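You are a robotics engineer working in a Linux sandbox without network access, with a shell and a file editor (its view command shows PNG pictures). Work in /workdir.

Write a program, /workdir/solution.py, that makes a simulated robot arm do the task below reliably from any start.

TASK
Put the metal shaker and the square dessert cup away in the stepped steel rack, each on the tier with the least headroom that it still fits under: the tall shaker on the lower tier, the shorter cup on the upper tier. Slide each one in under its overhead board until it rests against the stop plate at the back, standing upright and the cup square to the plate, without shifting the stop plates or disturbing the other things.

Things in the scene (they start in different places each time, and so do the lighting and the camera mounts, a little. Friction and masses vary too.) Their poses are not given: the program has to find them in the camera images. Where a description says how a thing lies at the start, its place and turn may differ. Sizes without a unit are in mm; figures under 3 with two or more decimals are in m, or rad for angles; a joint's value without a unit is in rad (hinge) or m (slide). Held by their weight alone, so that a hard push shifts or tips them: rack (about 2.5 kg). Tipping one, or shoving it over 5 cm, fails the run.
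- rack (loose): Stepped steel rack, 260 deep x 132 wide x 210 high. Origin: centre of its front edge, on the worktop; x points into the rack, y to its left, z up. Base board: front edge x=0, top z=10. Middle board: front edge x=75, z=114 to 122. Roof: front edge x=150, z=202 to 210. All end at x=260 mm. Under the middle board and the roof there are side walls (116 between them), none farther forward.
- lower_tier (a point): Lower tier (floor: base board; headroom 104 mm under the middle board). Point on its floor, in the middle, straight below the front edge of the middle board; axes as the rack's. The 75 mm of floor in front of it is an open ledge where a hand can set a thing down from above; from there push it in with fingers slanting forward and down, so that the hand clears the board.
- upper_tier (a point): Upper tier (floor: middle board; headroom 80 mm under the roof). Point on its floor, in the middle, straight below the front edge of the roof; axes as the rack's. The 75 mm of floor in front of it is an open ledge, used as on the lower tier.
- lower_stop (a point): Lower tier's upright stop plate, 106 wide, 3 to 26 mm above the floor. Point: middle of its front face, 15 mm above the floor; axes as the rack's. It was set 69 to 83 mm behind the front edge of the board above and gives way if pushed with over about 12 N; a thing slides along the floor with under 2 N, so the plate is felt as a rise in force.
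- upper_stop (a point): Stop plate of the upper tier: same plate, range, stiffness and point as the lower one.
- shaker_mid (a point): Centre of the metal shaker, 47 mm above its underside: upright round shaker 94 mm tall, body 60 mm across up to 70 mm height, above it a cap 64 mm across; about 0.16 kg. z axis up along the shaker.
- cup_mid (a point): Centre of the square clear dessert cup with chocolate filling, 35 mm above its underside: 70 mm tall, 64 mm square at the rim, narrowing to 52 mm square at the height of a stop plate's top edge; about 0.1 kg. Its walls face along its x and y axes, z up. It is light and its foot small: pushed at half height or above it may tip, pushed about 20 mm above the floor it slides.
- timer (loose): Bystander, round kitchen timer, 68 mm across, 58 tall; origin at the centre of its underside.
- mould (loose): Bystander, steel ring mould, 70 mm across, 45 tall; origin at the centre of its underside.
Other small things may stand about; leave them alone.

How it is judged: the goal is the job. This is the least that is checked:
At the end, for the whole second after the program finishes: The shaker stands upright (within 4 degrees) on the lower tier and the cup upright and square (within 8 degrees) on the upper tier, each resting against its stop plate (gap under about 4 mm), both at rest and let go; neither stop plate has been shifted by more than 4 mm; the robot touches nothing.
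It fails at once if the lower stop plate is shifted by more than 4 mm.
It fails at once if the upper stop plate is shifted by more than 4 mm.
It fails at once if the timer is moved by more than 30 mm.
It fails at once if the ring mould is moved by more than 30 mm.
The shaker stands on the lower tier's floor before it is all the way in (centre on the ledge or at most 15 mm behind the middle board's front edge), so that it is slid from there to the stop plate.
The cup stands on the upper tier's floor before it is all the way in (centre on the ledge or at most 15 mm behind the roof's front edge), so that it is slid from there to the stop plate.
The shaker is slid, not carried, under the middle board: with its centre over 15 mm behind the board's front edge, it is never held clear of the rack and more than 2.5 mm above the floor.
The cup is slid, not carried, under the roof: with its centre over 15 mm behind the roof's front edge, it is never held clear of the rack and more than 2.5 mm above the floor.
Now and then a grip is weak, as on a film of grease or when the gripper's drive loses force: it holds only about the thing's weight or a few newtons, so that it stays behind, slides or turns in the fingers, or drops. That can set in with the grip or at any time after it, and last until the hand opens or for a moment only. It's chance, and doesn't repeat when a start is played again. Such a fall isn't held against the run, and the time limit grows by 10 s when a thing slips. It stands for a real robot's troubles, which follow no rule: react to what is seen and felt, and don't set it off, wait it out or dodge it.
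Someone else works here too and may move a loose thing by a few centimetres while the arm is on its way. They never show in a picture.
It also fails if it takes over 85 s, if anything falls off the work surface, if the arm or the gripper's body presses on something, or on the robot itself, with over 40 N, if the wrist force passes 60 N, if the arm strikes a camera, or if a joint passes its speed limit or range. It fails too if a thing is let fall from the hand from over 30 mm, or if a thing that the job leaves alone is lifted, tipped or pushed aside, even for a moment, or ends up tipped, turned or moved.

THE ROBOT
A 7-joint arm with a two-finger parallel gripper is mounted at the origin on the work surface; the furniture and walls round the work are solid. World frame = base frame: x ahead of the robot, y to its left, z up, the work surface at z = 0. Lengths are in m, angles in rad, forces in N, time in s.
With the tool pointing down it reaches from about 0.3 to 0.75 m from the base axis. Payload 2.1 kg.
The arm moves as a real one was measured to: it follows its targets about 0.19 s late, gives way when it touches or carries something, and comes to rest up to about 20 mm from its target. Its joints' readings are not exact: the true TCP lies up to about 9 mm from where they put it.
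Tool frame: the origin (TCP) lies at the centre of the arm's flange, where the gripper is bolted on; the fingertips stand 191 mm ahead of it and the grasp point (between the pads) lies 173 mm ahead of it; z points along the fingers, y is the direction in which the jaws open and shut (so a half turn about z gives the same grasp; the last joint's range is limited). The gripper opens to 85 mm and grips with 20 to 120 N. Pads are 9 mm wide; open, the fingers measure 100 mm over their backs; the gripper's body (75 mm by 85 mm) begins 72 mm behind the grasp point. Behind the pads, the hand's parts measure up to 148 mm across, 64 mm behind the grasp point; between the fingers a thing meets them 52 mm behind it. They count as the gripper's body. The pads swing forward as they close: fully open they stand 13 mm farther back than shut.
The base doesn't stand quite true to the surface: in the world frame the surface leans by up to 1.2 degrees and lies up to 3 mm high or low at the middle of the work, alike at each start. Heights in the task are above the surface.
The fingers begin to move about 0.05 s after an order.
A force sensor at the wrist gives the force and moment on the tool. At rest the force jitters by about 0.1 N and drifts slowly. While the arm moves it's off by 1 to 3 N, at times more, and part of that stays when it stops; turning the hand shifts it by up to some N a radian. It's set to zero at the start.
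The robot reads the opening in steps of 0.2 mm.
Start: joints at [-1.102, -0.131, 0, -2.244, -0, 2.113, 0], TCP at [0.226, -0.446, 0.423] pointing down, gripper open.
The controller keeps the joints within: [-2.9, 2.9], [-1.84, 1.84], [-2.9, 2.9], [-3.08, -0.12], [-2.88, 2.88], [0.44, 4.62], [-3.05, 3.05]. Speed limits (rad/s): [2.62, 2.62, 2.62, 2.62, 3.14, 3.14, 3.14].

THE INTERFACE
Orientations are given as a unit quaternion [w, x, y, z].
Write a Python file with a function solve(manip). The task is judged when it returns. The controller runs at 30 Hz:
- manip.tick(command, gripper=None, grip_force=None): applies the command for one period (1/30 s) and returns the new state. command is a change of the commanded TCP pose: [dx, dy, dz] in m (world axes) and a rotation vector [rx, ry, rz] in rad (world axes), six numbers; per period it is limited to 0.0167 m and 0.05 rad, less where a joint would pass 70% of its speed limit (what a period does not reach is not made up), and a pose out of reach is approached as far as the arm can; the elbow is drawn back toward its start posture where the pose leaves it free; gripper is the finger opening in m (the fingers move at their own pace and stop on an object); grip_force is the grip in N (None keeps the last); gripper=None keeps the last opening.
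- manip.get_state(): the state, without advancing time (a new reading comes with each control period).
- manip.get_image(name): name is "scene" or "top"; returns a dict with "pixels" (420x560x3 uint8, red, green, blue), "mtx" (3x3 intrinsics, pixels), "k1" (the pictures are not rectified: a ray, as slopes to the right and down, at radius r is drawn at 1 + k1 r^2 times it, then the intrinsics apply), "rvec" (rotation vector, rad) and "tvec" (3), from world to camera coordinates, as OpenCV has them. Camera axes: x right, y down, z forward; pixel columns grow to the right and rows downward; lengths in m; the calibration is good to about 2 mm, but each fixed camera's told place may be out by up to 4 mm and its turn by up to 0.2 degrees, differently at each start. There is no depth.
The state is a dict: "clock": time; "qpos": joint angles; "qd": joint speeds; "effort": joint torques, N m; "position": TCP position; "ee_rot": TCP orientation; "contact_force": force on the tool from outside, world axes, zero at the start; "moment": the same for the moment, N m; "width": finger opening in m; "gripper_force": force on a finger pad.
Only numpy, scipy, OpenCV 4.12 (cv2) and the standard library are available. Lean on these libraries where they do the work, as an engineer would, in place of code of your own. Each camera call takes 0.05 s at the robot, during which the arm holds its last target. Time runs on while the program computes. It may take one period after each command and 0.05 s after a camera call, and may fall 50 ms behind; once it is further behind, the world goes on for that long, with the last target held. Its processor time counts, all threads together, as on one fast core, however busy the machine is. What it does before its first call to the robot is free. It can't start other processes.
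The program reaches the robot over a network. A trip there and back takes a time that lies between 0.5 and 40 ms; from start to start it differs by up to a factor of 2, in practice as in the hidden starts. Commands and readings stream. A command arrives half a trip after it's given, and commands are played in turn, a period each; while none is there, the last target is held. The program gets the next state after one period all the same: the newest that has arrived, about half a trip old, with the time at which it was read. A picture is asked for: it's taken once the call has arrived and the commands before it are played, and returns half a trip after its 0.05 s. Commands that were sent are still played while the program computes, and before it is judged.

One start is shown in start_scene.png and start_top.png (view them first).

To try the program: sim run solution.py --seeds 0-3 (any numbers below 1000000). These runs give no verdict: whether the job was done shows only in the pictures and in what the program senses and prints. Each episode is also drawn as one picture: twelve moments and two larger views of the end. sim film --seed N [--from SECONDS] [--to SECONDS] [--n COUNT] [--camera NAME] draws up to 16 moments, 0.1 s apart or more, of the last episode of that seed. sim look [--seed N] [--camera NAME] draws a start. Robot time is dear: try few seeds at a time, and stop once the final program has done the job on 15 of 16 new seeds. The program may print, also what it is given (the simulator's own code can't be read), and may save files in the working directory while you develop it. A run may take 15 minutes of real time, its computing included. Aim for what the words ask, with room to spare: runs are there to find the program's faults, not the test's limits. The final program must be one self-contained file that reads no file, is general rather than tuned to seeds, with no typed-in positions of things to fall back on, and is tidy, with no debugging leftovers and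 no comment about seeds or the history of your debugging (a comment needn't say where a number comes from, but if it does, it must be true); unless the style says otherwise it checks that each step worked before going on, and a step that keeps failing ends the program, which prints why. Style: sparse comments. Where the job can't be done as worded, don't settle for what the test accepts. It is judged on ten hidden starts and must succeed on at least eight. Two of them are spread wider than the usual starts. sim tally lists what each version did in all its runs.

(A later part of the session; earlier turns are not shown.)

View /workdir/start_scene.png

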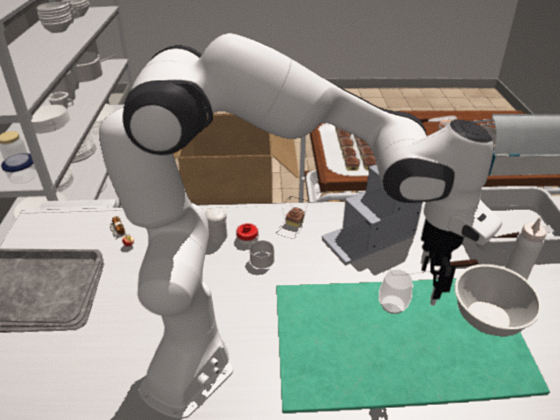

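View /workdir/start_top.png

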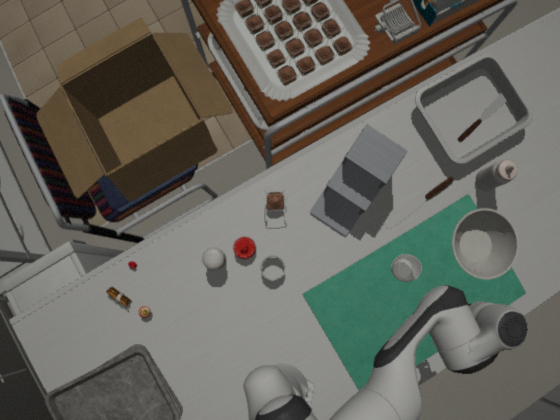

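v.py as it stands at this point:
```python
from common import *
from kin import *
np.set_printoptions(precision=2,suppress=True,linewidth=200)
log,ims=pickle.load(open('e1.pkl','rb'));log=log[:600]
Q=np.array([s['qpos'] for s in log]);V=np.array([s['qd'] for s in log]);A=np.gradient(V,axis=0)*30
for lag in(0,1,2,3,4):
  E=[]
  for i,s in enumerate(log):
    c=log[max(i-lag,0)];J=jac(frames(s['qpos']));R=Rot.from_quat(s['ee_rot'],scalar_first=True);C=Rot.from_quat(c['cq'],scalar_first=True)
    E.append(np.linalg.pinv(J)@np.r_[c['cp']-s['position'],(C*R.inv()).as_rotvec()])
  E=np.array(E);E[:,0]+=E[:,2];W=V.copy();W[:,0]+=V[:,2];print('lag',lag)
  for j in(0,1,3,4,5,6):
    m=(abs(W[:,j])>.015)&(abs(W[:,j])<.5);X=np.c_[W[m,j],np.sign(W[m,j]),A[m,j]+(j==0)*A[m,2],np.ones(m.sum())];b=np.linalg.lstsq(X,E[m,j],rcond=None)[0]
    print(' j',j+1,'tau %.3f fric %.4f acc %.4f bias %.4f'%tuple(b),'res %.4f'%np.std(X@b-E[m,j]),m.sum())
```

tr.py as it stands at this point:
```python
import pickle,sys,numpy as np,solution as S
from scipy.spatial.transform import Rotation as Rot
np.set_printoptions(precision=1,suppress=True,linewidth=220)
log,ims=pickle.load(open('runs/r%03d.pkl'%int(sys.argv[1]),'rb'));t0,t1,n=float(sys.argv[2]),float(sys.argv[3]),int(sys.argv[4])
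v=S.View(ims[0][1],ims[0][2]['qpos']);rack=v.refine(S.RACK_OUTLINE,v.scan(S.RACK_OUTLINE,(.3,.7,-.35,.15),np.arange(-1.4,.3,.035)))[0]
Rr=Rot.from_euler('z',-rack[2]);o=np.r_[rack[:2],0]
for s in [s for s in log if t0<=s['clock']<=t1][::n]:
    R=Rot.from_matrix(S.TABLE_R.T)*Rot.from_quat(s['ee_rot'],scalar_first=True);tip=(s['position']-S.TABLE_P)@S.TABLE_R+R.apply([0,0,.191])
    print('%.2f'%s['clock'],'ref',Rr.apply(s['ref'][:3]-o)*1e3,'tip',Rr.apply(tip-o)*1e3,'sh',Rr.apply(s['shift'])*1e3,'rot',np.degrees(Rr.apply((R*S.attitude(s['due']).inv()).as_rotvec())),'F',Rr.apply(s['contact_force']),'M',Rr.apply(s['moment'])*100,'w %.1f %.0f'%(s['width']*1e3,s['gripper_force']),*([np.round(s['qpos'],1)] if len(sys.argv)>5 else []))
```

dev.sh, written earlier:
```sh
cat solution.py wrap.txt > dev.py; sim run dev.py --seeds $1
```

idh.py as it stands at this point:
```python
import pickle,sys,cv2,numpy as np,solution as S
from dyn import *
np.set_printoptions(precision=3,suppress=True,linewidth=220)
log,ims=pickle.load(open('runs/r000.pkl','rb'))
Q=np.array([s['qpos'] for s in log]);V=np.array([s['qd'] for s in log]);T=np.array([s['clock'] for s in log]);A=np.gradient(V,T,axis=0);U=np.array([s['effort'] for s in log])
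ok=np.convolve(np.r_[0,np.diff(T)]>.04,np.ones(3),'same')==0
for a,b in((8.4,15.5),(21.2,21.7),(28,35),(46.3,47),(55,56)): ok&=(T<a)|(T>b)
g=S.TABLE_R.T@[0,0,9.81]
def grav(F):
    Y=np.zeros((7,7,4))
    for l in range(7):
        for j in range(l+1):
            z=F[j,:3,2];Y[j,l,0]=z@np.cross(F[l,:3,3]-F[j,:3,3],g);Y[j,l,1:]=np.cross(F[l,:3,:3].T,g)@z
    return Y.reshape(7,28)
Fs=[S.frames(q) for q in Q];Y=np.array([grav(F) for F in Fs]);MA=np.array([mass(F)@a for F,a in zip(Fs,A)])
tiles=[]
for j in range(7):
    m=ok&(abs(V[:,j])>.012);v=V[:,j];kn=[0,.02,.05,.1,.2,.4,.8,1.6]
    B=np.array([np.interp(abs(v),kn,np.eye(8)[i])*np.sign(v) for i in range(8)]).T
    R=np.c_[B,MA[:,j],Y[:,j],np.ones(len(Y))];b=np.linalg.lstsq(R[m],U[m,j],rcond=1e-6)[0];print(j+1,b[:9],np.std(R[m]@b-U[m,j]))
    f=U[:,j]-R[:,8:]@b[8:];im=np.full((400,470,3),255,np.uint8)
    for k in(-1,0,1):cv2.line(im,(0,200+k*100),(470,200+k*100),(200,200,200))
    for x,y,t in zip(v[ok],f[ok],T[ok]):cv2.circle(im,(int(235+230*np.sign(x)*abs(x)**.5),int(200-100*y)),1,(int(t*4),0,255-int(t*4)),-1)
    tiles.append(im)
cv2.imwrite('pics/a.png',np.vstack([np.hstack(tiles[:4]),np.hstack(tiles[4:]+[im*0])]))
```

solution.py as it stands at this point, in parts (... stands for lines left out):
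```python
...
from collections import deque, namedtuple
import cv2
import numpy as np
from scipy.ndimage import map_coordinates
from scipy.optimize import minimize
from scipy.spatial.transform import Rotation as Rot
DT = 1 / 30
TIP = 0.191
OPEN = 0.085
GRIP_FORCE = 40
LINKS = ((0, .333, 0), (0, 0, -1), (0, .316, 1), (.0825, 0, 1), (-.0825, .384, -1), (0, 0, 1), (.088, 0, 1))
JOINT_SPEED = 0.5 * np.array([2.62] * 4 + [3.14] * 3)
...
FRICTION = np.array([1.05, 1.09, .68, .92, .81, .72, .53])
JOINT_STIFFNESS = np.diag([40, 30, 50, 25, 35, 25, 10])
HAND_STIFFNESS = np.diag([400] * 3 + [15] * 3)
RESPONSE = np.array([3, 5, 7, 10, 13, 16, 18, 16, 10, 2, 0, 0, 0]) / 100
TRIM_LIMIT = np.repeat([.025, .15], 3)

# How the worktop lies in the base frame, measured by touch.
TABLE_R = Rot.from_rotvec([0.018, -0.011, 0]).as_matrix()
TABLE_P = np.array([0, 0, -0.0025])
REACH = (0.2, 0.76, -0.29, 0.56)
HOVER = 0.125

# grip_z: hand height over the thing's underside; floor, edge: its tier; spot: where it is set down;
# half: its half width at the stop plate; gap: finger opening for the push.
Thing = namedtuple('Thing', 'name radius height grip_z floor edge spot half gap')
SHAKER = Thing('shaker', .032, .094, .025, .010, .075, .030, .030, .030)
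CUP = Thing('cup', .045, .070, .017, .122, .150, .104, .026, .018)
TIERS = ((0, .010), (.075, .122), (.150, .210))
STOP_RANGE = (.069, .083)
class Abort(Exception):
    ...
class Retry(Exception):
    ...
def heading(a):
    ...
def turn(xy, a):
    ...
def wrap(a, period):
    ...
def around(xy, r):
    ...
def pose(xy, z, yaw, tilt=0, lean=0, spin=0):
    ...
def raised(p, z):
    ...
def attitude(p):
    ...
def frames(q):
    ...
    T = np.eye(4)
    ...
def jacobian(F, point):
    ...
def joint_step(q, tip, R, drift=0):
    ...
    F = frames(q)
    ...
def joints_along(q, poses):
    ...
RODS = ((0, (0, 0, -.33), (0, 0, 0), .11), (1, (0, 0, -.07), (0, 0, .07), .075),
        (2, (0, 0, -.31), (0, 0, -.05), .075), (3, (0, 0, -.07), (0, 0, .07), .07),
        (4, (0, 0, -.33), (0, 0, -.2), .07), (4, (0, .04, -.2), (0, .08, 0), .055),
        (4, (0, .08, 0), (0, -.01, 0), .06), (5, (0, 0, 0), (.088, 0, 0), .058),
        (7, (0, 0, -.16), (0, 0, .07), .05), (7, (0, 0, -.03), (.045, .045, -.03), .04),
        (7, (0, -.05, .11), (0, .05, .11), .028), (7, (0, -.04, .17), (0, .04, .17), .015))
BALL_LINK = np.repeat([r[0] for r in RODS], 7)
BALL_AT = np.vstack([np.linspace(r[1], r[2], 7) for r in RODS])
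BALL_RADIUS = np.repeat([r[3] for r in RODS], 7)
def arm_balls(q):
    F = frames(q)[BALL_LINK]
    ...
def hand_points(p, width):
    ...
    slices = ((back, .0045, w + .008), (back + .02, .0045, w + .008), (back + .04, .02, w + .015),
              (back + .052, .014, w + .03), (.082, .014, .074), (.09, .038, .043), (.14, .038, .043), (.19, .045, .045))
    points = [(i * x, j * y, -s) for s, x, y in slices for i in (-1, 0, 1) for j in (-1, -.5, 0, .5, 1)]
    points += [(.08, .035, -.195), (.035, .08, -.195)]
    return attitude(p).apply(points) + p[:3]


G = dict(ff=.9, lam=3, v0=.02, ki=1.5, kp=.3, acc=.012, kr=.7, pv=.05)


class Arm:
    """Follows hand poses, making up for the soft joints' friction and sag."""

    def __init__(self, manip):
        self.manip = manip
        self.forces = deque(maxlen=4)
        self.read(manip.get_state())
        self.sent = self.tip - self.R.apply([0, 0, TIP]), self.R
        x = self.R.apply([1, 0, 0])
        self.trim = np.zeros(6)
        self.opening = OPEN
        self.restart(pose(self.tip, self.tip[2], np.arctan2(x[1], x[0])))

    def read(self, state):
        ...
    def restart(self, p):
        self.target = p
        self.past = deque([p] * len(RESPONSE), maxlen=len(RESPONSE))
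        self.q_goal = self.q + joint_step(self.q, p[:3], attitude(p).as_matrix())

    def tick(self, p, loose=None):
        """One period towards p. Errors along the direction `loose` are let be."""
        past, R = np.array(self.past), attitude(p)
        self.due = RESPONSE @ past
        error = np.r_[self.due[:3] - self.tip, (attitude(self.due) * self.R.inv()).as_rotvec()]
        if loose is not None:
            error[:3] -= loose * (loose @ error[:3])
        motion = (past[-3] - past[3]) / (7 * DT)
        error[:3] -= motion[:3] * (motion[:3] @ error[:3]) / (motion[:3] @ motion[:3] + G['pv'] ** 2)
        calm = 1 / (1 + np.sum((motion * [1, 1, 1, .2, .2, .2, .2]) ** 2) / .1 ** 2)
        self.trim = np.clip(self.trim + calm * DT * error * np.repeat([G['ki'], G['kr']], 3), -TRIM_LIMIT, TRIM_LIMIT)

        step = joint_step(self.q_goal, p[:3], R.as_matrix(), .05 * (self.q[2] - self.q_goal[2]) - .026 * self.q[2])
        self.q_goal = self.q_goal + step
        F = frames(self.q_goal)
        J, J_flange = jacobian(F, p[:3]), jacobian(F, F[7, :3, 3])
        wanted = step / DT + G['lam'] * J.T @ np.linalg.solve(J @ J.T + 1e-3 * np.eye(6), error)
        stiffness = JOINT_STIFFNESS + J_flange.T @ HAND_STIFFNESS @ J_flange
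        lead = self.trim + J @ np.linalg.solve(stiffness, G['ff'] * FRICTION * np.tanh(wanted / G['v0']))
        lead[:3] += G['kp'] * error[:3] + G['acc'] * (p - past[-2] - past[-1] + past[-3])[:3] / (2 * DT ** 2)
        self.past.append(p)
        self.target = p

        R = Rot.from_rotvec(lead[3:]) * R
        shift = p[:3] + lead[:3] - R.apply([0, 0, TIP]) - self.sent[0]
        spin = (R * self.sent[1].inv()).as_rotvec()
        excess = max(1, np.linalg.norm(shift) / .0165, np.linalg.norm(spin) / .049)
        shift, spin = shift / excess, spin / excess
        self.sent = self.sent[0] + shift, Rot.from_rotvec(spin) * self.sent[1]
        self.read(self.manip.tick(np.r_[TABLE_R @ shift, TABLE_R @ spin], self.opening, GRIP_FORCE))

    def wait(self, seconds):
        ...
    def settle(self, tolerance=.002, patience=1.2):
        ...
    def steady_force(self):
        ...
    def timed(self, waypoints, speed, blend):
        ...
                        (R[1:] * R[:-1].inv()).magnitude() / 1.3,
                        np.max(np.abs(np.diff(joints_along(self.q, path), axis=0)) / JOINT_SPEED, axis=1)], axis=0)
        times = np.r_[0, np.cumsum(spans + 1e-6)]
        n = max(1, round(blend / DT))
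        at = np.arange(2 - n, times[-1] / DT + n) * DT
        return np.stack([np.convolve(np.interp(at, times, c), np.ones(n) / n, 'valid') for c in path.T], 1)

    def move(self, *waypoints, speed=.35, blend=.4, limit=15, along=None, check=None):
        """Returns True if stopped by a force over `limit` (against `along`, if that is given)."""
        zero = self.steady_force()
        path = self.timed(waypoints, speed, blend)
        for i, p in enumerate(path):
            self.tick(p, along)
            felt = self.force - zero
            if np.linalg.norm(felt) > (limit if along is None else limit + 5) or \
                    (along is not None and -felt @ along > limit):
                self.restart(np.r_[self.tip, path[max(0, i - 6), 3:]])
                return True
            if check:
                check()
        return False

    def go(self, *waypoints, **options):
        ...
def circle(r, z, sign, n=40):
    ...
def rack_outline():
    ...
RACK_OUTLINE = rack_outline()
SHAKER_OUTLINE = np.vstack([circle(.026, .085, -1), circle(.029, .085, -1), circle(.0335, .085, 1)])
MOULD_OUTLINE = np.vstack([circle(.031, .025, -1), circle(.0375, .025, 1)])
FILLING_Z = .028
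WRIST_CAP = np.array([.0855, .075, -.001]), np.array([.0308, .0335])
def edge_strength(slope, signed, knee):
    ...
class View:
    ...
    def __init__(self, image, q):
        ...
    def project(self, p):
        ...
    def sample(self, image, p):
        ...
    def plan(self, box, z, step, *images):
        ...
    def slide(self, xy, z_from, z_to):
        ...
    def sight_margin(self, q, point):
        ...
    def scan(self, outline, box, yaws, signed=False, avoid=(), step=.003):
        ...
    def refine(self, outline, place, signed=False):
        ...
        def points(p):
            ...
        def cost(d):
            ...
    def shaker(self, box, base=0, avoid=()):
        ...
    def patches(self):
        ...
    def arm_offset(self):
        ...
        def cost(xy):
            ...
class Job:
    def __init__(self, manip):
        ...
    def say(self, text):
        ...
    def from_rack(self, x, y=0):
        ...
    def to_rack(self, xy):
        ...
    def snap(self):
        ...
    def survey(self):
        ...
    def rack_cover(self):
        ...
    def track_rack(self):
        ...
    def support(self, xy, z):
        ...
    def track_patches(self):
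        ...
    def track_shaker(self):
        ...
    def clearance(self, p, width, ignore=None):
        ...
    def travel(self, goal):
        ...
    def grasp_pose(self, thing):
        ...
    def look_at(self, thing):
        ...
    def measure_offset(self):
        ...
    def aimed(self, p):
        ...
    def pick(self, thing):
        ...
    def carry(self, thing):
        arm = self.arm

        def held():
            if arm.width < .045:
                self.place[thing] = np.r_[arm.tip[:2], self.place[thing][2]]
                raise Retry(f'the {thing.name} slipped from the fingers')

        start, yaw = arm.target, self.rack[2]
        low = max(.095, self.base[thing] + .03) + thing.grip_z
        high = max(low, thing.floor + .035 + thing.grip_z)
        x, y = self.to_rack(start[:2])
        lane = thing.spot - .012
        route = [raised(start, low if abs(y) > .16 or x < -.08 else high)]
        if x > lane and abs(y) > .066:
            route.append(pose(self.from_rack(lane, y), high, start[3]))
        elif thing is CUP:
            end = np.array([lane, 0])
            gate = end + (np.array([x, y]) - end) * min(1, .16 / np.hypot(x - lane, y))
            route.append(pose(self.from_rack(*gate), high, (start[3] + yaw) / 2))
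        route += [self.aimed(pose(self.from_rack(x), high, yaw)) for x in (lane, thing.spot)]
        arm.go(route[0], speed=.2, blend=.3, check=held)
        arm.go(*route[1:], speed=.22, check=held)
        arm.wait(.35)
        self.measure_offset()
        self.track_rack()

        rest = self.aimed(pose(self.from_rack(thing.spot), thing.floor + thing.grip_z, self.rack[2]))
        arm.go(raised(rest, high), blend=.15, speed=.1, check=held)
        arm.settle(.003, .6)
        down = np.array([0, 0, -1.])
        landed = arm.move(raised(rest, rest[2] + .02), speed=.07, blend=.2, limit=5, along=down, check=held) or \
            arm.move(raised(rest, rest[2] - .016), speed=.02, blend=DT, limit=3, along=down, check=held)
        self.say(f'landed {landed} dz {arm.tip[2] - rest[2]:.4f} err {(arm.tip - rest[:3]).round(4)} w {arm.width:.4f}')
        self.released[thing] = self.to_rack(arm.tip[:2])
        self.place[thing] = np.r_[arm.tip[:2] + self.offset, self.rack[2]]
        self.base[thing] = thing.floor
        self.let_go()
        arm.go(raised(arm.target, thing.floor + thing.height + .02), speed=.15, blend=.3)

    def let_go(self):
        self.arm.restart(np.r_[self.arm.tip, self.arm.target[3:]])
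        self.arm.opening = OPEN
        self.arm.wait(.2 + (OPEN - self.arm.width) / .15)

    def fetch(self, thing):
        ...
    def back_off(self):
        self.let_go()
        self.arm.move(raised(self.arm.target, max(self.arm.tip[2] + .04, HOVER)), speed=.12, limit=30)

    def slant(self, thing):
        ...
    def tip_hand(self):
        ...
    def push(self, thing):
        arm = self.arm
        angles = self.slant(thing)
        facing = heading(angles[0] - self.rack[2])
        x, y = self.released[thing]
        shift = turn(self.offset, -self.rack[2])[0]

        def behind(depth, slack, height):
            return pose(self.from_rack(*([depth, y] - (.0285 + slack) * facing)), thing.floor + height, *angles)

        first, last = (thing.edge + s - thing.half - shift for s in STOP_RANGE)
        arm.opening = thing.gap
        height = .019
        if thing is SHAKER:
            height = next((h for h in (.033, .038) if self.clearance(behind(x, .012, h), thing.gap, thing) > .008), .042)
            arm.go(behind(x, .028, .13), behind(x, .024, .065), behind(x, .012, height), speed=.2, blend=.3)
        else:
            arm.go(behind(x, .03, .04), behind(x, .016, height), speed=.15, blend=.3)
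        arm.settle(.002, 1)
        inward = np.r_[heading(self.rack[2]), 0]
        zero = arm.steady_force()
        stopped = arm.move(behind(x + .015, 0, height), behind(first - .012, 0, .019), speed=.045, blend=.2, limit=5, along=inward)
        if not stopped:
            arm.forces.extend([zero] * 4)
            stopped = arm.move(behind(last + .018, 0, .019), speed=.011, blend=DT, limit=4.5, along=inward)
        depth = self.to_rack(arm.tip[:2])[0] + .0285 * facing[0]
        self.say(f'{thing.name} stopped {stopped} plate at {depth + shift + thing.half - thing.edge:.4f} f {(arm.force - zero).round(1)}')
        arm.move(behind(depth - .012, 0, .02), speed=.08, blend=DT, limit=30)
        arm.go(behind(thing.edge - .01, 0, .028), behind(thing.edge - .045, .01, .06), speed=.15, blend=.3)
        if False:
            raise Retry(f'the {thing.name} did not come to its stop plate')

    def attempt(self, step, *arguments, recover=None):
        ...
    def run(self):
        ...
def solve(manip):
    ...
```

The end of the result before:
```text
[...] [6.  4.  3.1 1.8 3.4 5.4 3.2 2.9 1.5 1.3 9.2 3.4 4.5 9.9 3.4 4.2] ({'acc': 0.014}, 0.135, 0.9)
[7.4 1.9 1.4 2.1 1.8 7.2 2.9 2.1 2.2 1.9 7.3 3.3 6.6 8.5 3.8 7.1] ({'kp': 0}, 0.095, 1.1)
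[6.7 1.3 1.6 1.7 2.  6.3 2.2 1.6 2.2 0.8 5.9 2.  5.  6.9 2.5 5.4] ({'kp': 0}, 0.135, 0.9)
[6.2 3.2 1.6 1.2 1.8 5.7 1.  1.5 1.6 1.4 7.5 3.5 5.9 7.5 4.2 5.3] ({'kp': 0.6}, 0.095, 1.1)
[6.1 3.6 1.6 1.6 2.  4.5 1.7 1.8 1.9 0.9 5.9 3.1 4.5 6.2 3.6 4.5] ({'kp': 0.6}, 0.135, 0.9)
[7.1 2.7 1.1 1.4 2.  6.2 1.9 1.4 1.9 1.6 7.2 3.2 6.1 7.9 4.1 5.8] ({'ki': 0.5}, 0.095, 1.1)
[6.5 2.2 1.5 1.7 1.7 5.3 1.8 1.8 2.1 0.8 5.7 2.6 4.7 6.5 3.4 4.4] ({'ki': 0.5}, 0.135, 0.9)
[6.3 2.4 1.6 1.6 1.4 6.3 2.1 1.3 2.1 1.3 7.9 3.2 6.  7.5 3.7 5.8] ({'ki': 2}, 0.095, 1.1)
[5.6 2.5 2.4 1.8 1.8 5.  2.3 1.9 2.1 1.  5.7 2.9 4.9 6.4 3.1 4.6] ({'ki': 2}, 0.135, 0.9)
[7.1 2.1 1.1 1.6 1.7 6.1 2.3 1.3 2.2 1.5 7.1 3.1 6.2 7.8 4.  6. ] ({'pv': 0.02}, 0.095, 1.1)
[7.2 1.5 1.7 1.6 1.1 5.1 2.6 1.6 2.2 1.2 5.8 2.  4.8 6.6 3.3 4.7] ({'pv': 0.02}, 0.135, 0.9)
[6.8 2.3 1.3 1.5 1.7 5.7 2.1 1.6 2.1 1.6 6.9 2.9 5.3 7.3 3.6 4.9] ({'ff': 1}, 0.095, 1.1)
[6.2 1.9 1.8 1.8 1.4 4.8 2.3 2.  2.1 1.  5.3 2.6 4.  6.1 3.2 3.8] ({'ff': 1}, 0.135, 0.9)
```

```bash
cd /workdir; python3 - <<'E'
s=open('solution.py').read()
s=s.replace("G = dict(ff=.9, lam=3, v0=.02, ki=1.5, kp=.3, acc=.012, kr=.7, pv=.05)\n\n\n","")
for k,v in dict(ff='.95',lam='4',v0='.02',ki='1',kp='.3',acc='.006',kr='.5',pv='.03').items(): s=s.replace("G['%s']"%k,v)
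open('solution.py','w').write(s)
E
cat > v.py <<'E'
import pickle,cv2,numpy as np,solution as S
np.set_printoptions(precision=1,suppress=True,linewidth=220)
log,ims=pickle.load(open('runs/r000.pkl','rb'));tiles=[]
for n,im,st in ims:
    v=S.View(im,st['qpos']);F=S.frames(st['qpos'])[7];w=st['width'];tip=F[:3,3]+.191*F[:3,2]
    c=np.round(v.project(F[:3,3]+.1*F[:3,2])).astype(int);P=np.pad(im['pixels'],((60,60),(60,60),(0,0)))
    a=cv2.resize(P[c[1]+10:c[1]+110,c[0]+10:c[0]+110],None,fx=4.6,fy=4.6,interpolation=cv2.INTER_CUBIC);a=cv2.convertScaleAbs(a,alpha=1.4 if n=='top' else 1)
    b=.013*(w/.085)**2.5
    for p in[(0,s*(w/2+.003),.191-b) for s in(1,-1)]+[(0,s*.074,.109) for s in(1,-1)]+[(0,0,-.18)]:
        cv2.circle(a,((v.project(F[:3,3]+F[:3,:3]@p)-c+50.5)*4.6).astype(int).tolist(),2,(255,0,0),-1)
    cv2.putText(a,'%.1f'%st['clock'],(0,20),0,.7,(255,255,0),2);tiles.append(a)
    if 17<st['clock']<18: print(v.shaker(S.around([.48,-.14],.05),.01),[ (s['clock'],S.frames(s['qpos'])[7]@[0,0,.185,1]*1e3) for s in log if 15.05<s['clock']<15.12])
tiles+=[a*0]*4
cv2.imwrite('pics/a.png',np.vstack([np.hstack(tiles[i:i+4]) for i in(0,4,8)])[:,:,::-1])
E
python3 v.py; python3 -c "
import pickle,numpy as np,solution as S
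log,ims=pickle.load(open('runs/r000.pkl','rb'));n,im,st=[i for i in ims if 17<i[2]['clock']<18][0]
print(S.View(im,st['qpos']).shaker(S.around([.48,-.14],.05),.01)[0]*1e3)"; python3 tr.py 0 8 9.2 2
```

View /workdir/pics/a.png

```text
(array([ 0.5, -0.1,  0. ]), np.float64(0.10928351432085037)) [(15.0583, array([ 487.4, -144.5,   39.9, 1000. ])), (15.0917, array([ 487.6, -144.6,   39.9, 1000. ]))]
[ 483.85838314 -139.32165614    0.        ]
8.00 ref [-193.6  259.6   25. ] tip [-193.2  260.6   29.2] sh [ 5.1  8.3 -1.8] rot [0.  0.7 0.3] F [0.2 2.7 0.5] M [ 2.  -0.5  4.2] w 85.0 0
8.07 ref [-193.6  259.6   25. ] tip [-193.1  260.8   27.7] sh [ 5.   8.1 -2.6] rot [0.  0.7 0.3] F [-0.3  3.   0.1] M [ 0.5 -0.2  4.8] w 85.0 0
8.13 ref [-193.6  259.6   25. ] tip [-193.   260.9   26.3] sh [ 4.9  7.9 -3. ] rot [0.  0.7 0.3] F [0.4 2.9 0.1] M [ 1.8 -0.4  4.5] w 85.0 0
8.20 ref [-193.6  259.6   25. ] tip [-193.   260.8   25.1] sh [ 4.8  7.7 -3.2] rot [-0.   0.7  0.3] F [ 0.2  3.2 -0.2] M [ 1.3 -0.5  4.8] w 85.0 0
8.27 ref [-193.6  259.6   25. ] tip [-193.   260.6   24.1] sh [ 4.7  7.4 -3.1] rot [-0.   0.7  0.3] F [ 0.1  2.6 -0.1] M [ 1.5 -0.1  4.3] w 85.0 0
8.33 ref [-193.6  259.6   25. ] tip [-193.1  260.5   23.4] sh [ 4.6  7.2 -2.9] rot [-0.1  0.7  0.3] F [0.3 2.5 0.1] M [ 1.8 -0.   3.8] w 85.0 0
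8.40 ref [-193.6  259.6   25. ] tip [-192.9  260.4   23. ] sh [ 4.5  7.1 -2.6] rot [-0.1  0.7  0.3] F [0.5 2.7 0. ] M [2.6 0.3 4.2] w 80.8 0
8.47 ref [-193.6  259.6   25. ] tip [-192.9  260.3   22.9] sh [ 4.3  6.9 -2.2] rot [-0.1  0.7  0.3] F [ 0.4  2.6 -0.1] M [ 1.6 -0.5  4. ] w 74.7 0
8.53 ref [-193.6  259.6   25. ] tip [-192.8  260.3   22.9] sh [ 4.2  6.8 -1.8] rot [-0.1  0.6  0.3] F [0.2 2.8 0.3] M [11.   1.5  3.8] w 68.7 0
8.60 ref [-193.6  259.6   25. ] tip [-192.5  260.8   23.1] sh [ 4.   6.6 -1.5] rot [-0.   0.6  0.3] F [-0.3  3.8  0.7] M [33.7  5.1  5.2] w 62.8 1
8.67 ref [-193.6  259.6   25. ] tip [-191.9  261.6   23.9] sh [ 3.8  6.4 -1.1] rot [0.  0.5 0.4] F [ 0.2  2.9 -0.8] M [ 2.1 -2.1  4.2] w 58.4 62
8.73 ref [-193.6  259.6   25. ] tip [-191.8  261.7   23.8] sh [ 3.4  6.  -0.9] rot [0.  0.4 0.4] F [0.1 2.3 0.2] M [-3.5  5.7  4.1] w 58.3 65
8.80 ref [-193.6  259.6   25. ] tip [-191.8  261.7   23.8] sh [ 3.1  5.6 -0.7] rot [0.  0.4 0.4] F [-0.4  2.   2.1] M [-4.  16.4  4.5] w 58.3 65
8.87 ref [-193.6  259.6   25. ] tip [-191.9  261.7   23.8] sh [ 2.8  5.2 -0.5] rot [-0.   0.4  0.4] F [-0.5  1.8  3.5] M [-5.8 18.7  6.4] w 58.3 65
8.93 ref [-193.6  259.6   25. ] tip [-191.8  261.7   23.8] sh [ 2.4  4.8 -0.2] rot [-0.   0.4  0.4] F [-0.7  1.6  4.2] M [-8.2 21.9  4.7] w 58.3 65
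9.00 ref [-193.6  259.6   27.2] tip [-191.8  261.7   23.8] sh [ 2.1  4.4 -0. ] rot [-0.   0.3  0.4] F [-0.4  1.9  4.1] M [-1.2 19.8  5. ] w 58.3 65
9.07 ref [-193.6  259.6   32.4] tip [-191.9  261.7   23.7] sh [1.7 4.  0.3] rot [-0.1  0.3  0.5] F [-0.4  2.3  3.3] M [ 8.3 15.6  5.1] w 58.3 65
9.13 ref [-193.6  259.6   40.6] tip [-191.8  261.7   23.8] sh [1.5 3.7 0.6] rot [-0.1  0.3  0.5] F [0.1 2.9 0.9] M [20.7  4.   4.1] w 58.3 65
9.20 ref [-193.6  259.6   51.7] tip [-191.7  261.8   24. ] sh [1.2 3.4 1.2] rot [-0.1  0.3  0.5] F [ 0.2  2.7 -2.1] M [1.9 3.8 4.8] w 58.3 66
```

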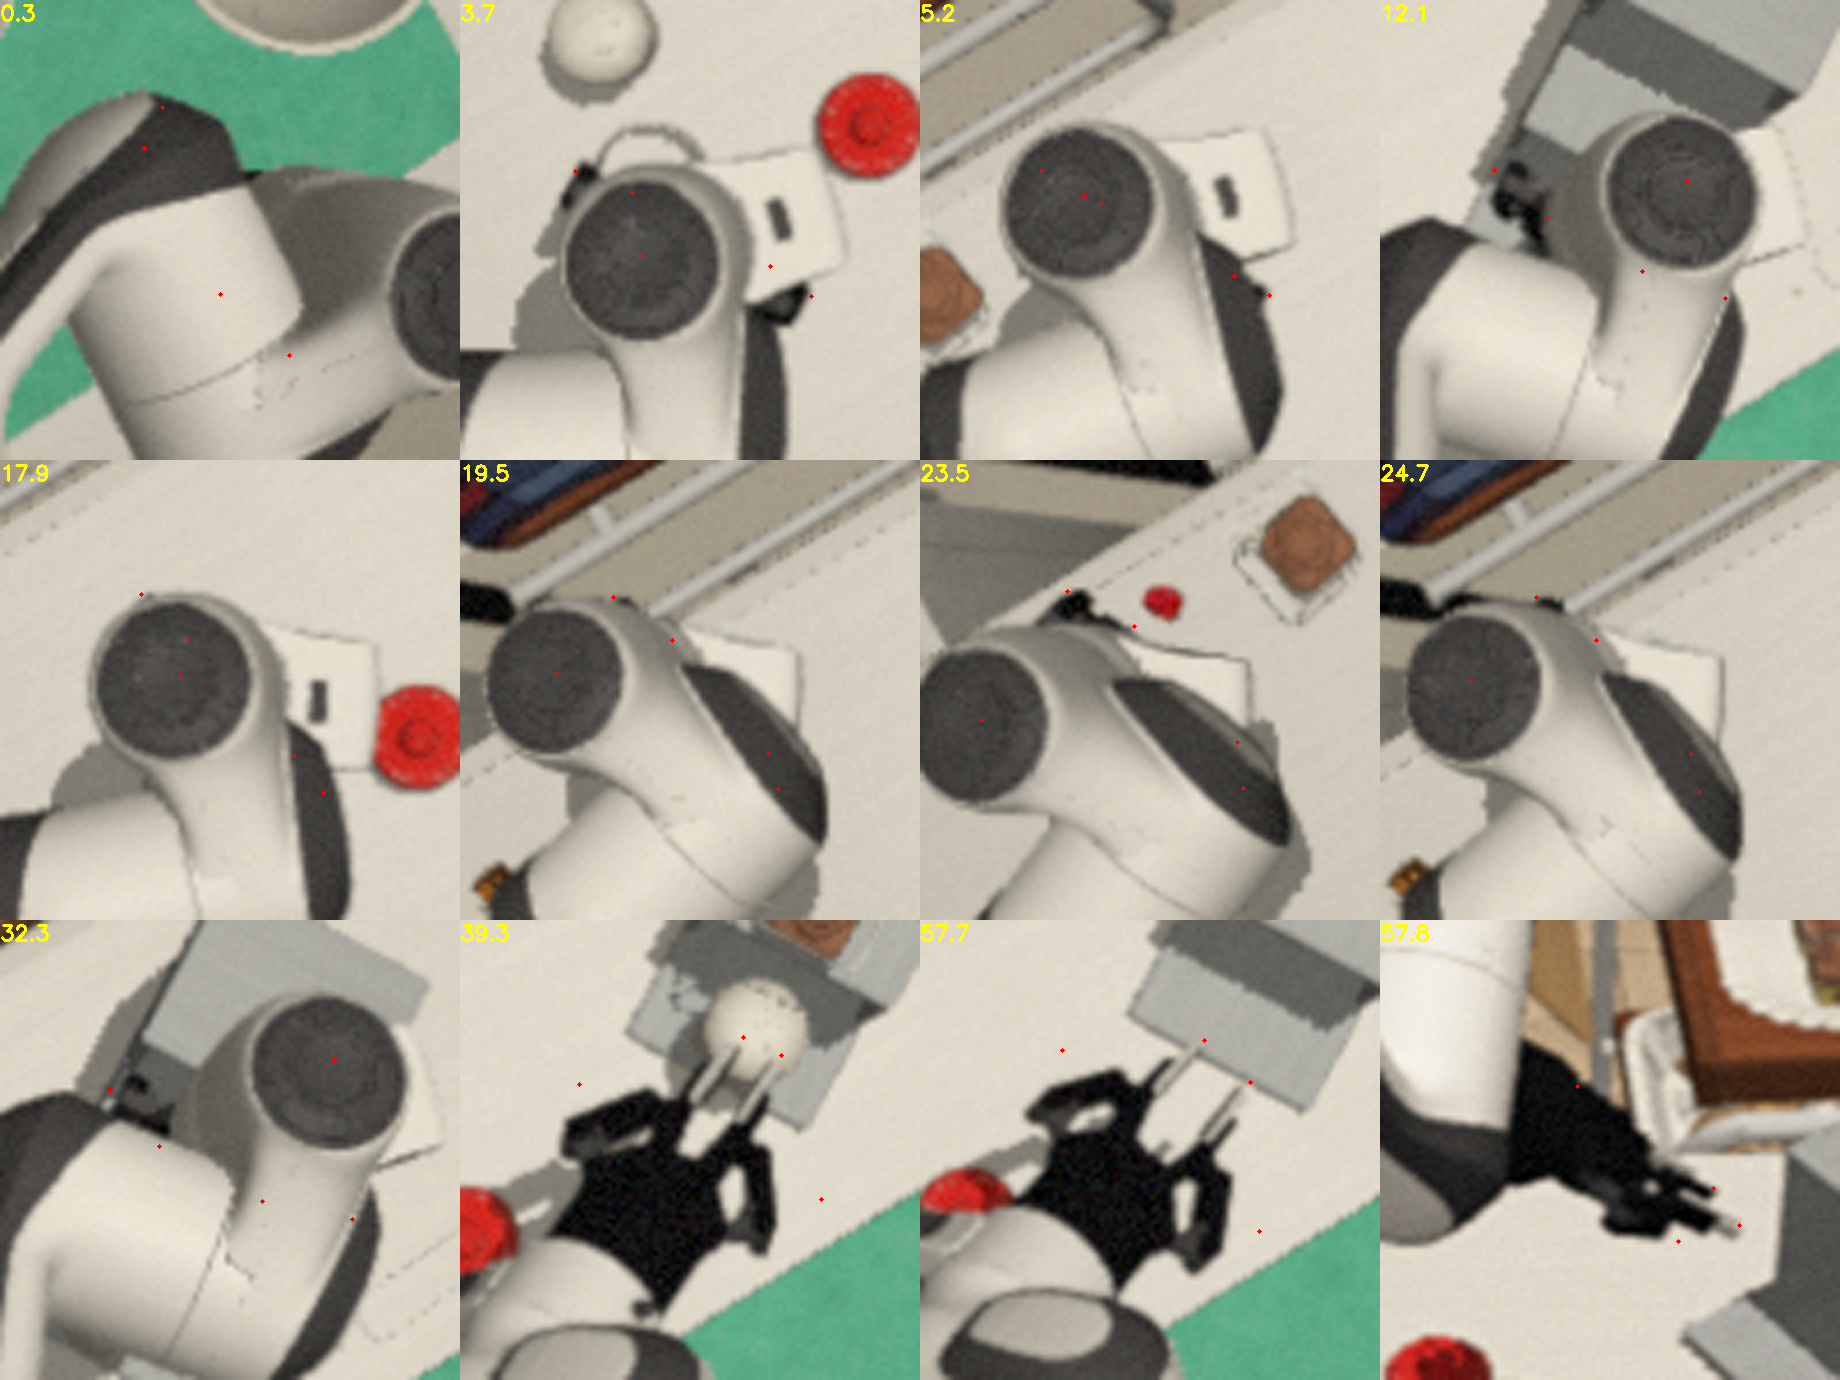

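```bash
cd /workdir; python3 - <<'E'
s=open('solution.py').read()
i=s.index("    def move(self, *way");j=s.index("# Vision")
s=s[:i]+'''    def halt(self):
        self.restart(np.r_[self.tip, self.due[3:]])

    def go(self, *waypoints, speed=.35, blend=.4, check=None):
        """A move on which nothing should be touched."""
        recent = deque([self.steady_force()], maxlen=12)
        for p in self.timed(waypoints, speed, blend):
            self.tick(p)
            recent.append(self.steady_force())
            if np.linalg.norm(recent[-1] - recent[0]) > 13:
                self.halt()
                raise Retry('the hand ran into something')
            if check:
                check()

    def feel(self, *waypoints, along, zero, limit, speed, blend=.2, check=None):
        """Move until the force against `along` passes the limit, or half of it with the hand stalled."""
        progress = deque(maxlen=6)
        path = self.timed(waypoints, speed, blend)
        for i, p in enumerate([*path, *[path[-1]] * (4 if speed < .025 else 0)]):
            self.tick(p, along)
            progress.append(self.tip @ along)
            stalled = i > 9 and progress[-1] - progress[0] < .0006
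            if (zero - self.force) @ along > limit or np.linalg.norm(zero - self.force) > 2 * limit or \\
                    (stalled and (zero - self.steady_force()) @ along > limit / 2):
                self.halt()
                return True
            if check:
                check()
        return False


'''+s[j:]
s=s.replace("""        if arm.move(self.aimed(grasp), speed=.06, blend=.2, limit=4, along=np.array([0, 0, -1.])) \\
""","""        if arm.feel(self.aimed(grasp), along=DOWN, zero=arm.steady_force(), limit=4, speed=.06) \\
""")
s=s.replace("""        down = np.array([0, 0, -1.])
        landed = arm.move(raised(rest, rest[2] + .02), speed=.07, blend=.2, limit=5, along=down, check=held) or \\
            arm.move(raised(rest, rest[2] - .016), speed=.02, blend=DT, limit=3, along=down, check=held)
""","""        guard = dict(along=DOWN, zero=arm.steady_force(), limit=5, check=held)
        landed = arm.feel(raised(rest, rest[2] + .012), speed=.06, **guard) or \\
            arm.feel(raised(rest, rest[2] - .02), speed=.02, blend=DT, **guard)
""")
s=s.replace("self.arm.move(raised(self.arm.target, max(self.arm.tip[2] + .04, HOVER)), speed=.12, limit=30)","self.arm.go(raised(self.arm.target, max(self.arm.tip[2] + .04, HOVER)), speed=.12)")
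s=s.replace("        self.arm.restart(np.r_[self.arm.tip, self.arm.target[3:]])\n","        self.arm.halt()\n")
i=s.index("        inward = ");j=s.index("        depth = self.to_rack")
s=s[:i]+'''        zero = arm.steady_force()
        guard = dict(along=np.r_[heading(self.rack[2]), 0], zero=zero, limit=6)
        stopped = arm.feel(behind(x + .015, 0, height), behind(first - .006, 0, .019), speed=.045, **guard) or \\
            arm.feel(behind(last + .025, 0, .019), speed=.012, blend=DT, **guard)
'''+s[j:]
s=s.replace("""        arm.move(behind(depth - .012, 0, .02), speed=.08, blend=DT, limit=30)
        arm.go(behind""","""        arm.go(behind""").replace("HOVER = 0.125\n","HOVER = 0.125\nDOWN = np.array([0, 0, -1.])\n")
s=s.replace("        if False:\n","        if not stopped or depth < first - .01:\n")
s=s.replace("        self.opening = OPEN\n        self.restart(","        self.opening = OPEN\n        self.restart(").replace("        self.target = p\n        self.past = deque","        self.target = self.due = p\n        self.past = deque")
open('solution.py','w').write(s)
E
time sh dev.sh 2-5
```

```text
seed 2: ran (13.72 s, 0.66 s of it while the program computed)
  peaks (forces smoothed over 0.04 s; joint_speed as a share of its limit): {'wrist_N': 9.34, 'joint_speed': 0.33}; upsets: ['shaker was moved 19 mm at 3.3 s']
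  printed:
      0.0 s: rack [ 0.439 -0.071 -0.733], shaker [0.409 0.154], cup [ 0.458  0.279 -0.561]
      2.5 s: shaker seen at [0.4093 0.1544 0.    ]
      4.1 s: offset [ 0.0051 -0.0018] 0.59
      5.4 s: the fingers met something over the shaker
      7.3 s: the shaker is not to be seen standing
      9.2 s: the shaker is not to be seen standing
     11.1 s: the shaker is not to be seen standing
     12.2 s: giving up: the shaker is not to be seen standing
    log 1
seed 3: ran (46.29 s, 0.72 s of it while the program computed)
  peaks (forces smoothed over 0.04 s; joint_speed as a share of its limit): {'wrist_N': 6.8, 'joint_speed': 0.46}; upsets: ['shaker was moved 25 mm at 2.4 s']
  printed:
      0.0 s: rack [ 0.48  -0.132 -0.599], shaker [0.474 0.211], cup [ 0.544 -0.003  0.512]
      3.0 s: shaker seen at [0.4619 0.2323 0.    ]
      4.5 s: offset [ 0.0023 -0.004 ] 0.61
      7.8 s: grip 0.0612 err [ 0.0002 -0.0001  0.001 ] clear 0.033
     11.0 s: offset [ 0.0012 -0.0052] 0.65
     13.5 s: landed True dz 0.0013 err [ 0.0005 -0.0003  0.0013] w 0.0612
     15.8 s: cup seen at [ 0.544  -0.0032  0.5144]
     17.2 s: offset [ 0.0008 -0.0045] 0.64
     20.1 s: grip 0.0589 err [-0.0003 -0.0002  0.0002] clear 0.038
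     22.8 s: offset [ 0.0011 -0.0047] 0.66
     24.8 s: landed True dz -0.0057 err [ 0.0003 -0.     -0.0057] w 0.0589
     29.4 s: cup [0.1022 0.0031] -0.009 released [0.1007 0.0034]
     35.7 s: cup stopped True plate at 0.0842 f [-2.9  1.8  1. ]
     42.8 s: shaker stopped True plate at 0.0803 f [-2.6  1.8  1.4]
     44.7 s: both things are in the rack
    log 4
seed 4: ran (45.92 s, 0.58 s of it while the program computed)
  peaks (forces smoothed over 0.04 s; joint_speed as a share of its limit): {'wrist_N': 6.52, 'joint_speed': 0.45}
  printed:
      0.0 s: rack [ 0.435 -0.155 -0.722], shaker [0.464 0.004], cup [ 0.448  0.233 -0.088]
      2.5 s: the rack is now at [ 0.436 -0.152 -0.738]
      2.5 s: shaker seen at [0.4641 0.0036 0.    ]
      3.8 s: offset [-0.0028 -0.0012] 0.60
      6.6 s: grip 0.0598 err [ 0.0005 -0.0002  0.0011] clear 0.041
      8.9 s: offset [-0.0043 -0.    ] 0.65
     11.5 s: landed True dz 0.0016 err [ 0.0013 -0.0008  0.0016] w 0.0598
     14.2 s: cup seen at [ 0.4482  0.2333 -0.0924]
     15.6 s: offset [-0.0016 -0.002 ] 0.61
     18.6 s: grip 0.0609 err [ 0.0001 -0.0006  0.0007] clear 0.025
     22.2 s: offset [-0.0048  0.0005] 0.65
     23.9 s: landed True dz 0.0014 err [ 0.0002 -0.0003  0.0014] w 0.0609
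     28.5 s: the rack is now at [ 0.434 -0.154 -0.721]
     28.5 s: cup [0.1058 0.0038] 0.002 released [0.1082 0.0028]
     34.8 s: cup stopped True plate at 0.0825 f [-3.1  2.1  2. ]
     42.4 s: shaker stopped True plate at 0.0867 f [-2.9  1.9  2.5]
     44.4 s: both things are in the rack
    log 2
seed 5: ran (45.2 s, 0.51 s of it while the program computed)
  peaks (forces smoothed over 0.04 s; joint_speed as a share of its limit): {'wrist_N': 7.18, 'joint_speed': 0.45}
  printed:
      0.0 s: rack [ 0.458 -0.163 -0.673], shaker [ 0.535 -0.055], cup [ 0.373  0.303 -0.661]
      2.3 s: shaker seen at [ 0.5348 -0.0553  0.    ]
      3.8 s: offset [-0.0004 -0.0021] 0.62
      6.6 s: grip 0.0592 err [ 0.0001 -0.0005  0.0013] clear 0.028
      8.8 s: offset [-0.0011 -0.0011] 0.62
     11.4 s: landed True dz 0.0017 err [ 0.0013 -0.0008  0.0017] w 0.0592
     14.2 s: cup seen at [ 0.3727  0.3031 -0.6514]
     15.7 s: offset [ 0.002 -0.003] 0.60
     18.6 s: grip 0.0607 err [ 0.     -0.0003  0.0006] clear 0.060
     22.6 s: offset [-0.0015 -0.001 ] 0.65
     24.3 s: landed True dz 0.0013 err [0.0006 0.0003 0.0013] w 0.0607
     28.9 s: cup [0.1035 0.0048] 0.011 released [0.1049 0.0023]
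     34.9 s: cup stopped True plate at 0.0813 f [-2.9  1.7  1. ]
     41.8 s: shaker stopped True plate at 0.0778 f [-2.6  1.8  1.9]
     43.7 s: both things are in the rack
    log 3
seed 2 drawn, picture: /workdir/pics/film_23_2.png
seed 3 drawn, picture: /workdir/pics/film_23_3.png
seed 4 drawn, picture: /workdir/pics/film_23_4.png
seed 5 drawn, picture: /workdir/pics/film_23_5.png
4 run

real	4m21.387s
user	0m0.064s
sys	0m0.027s
```

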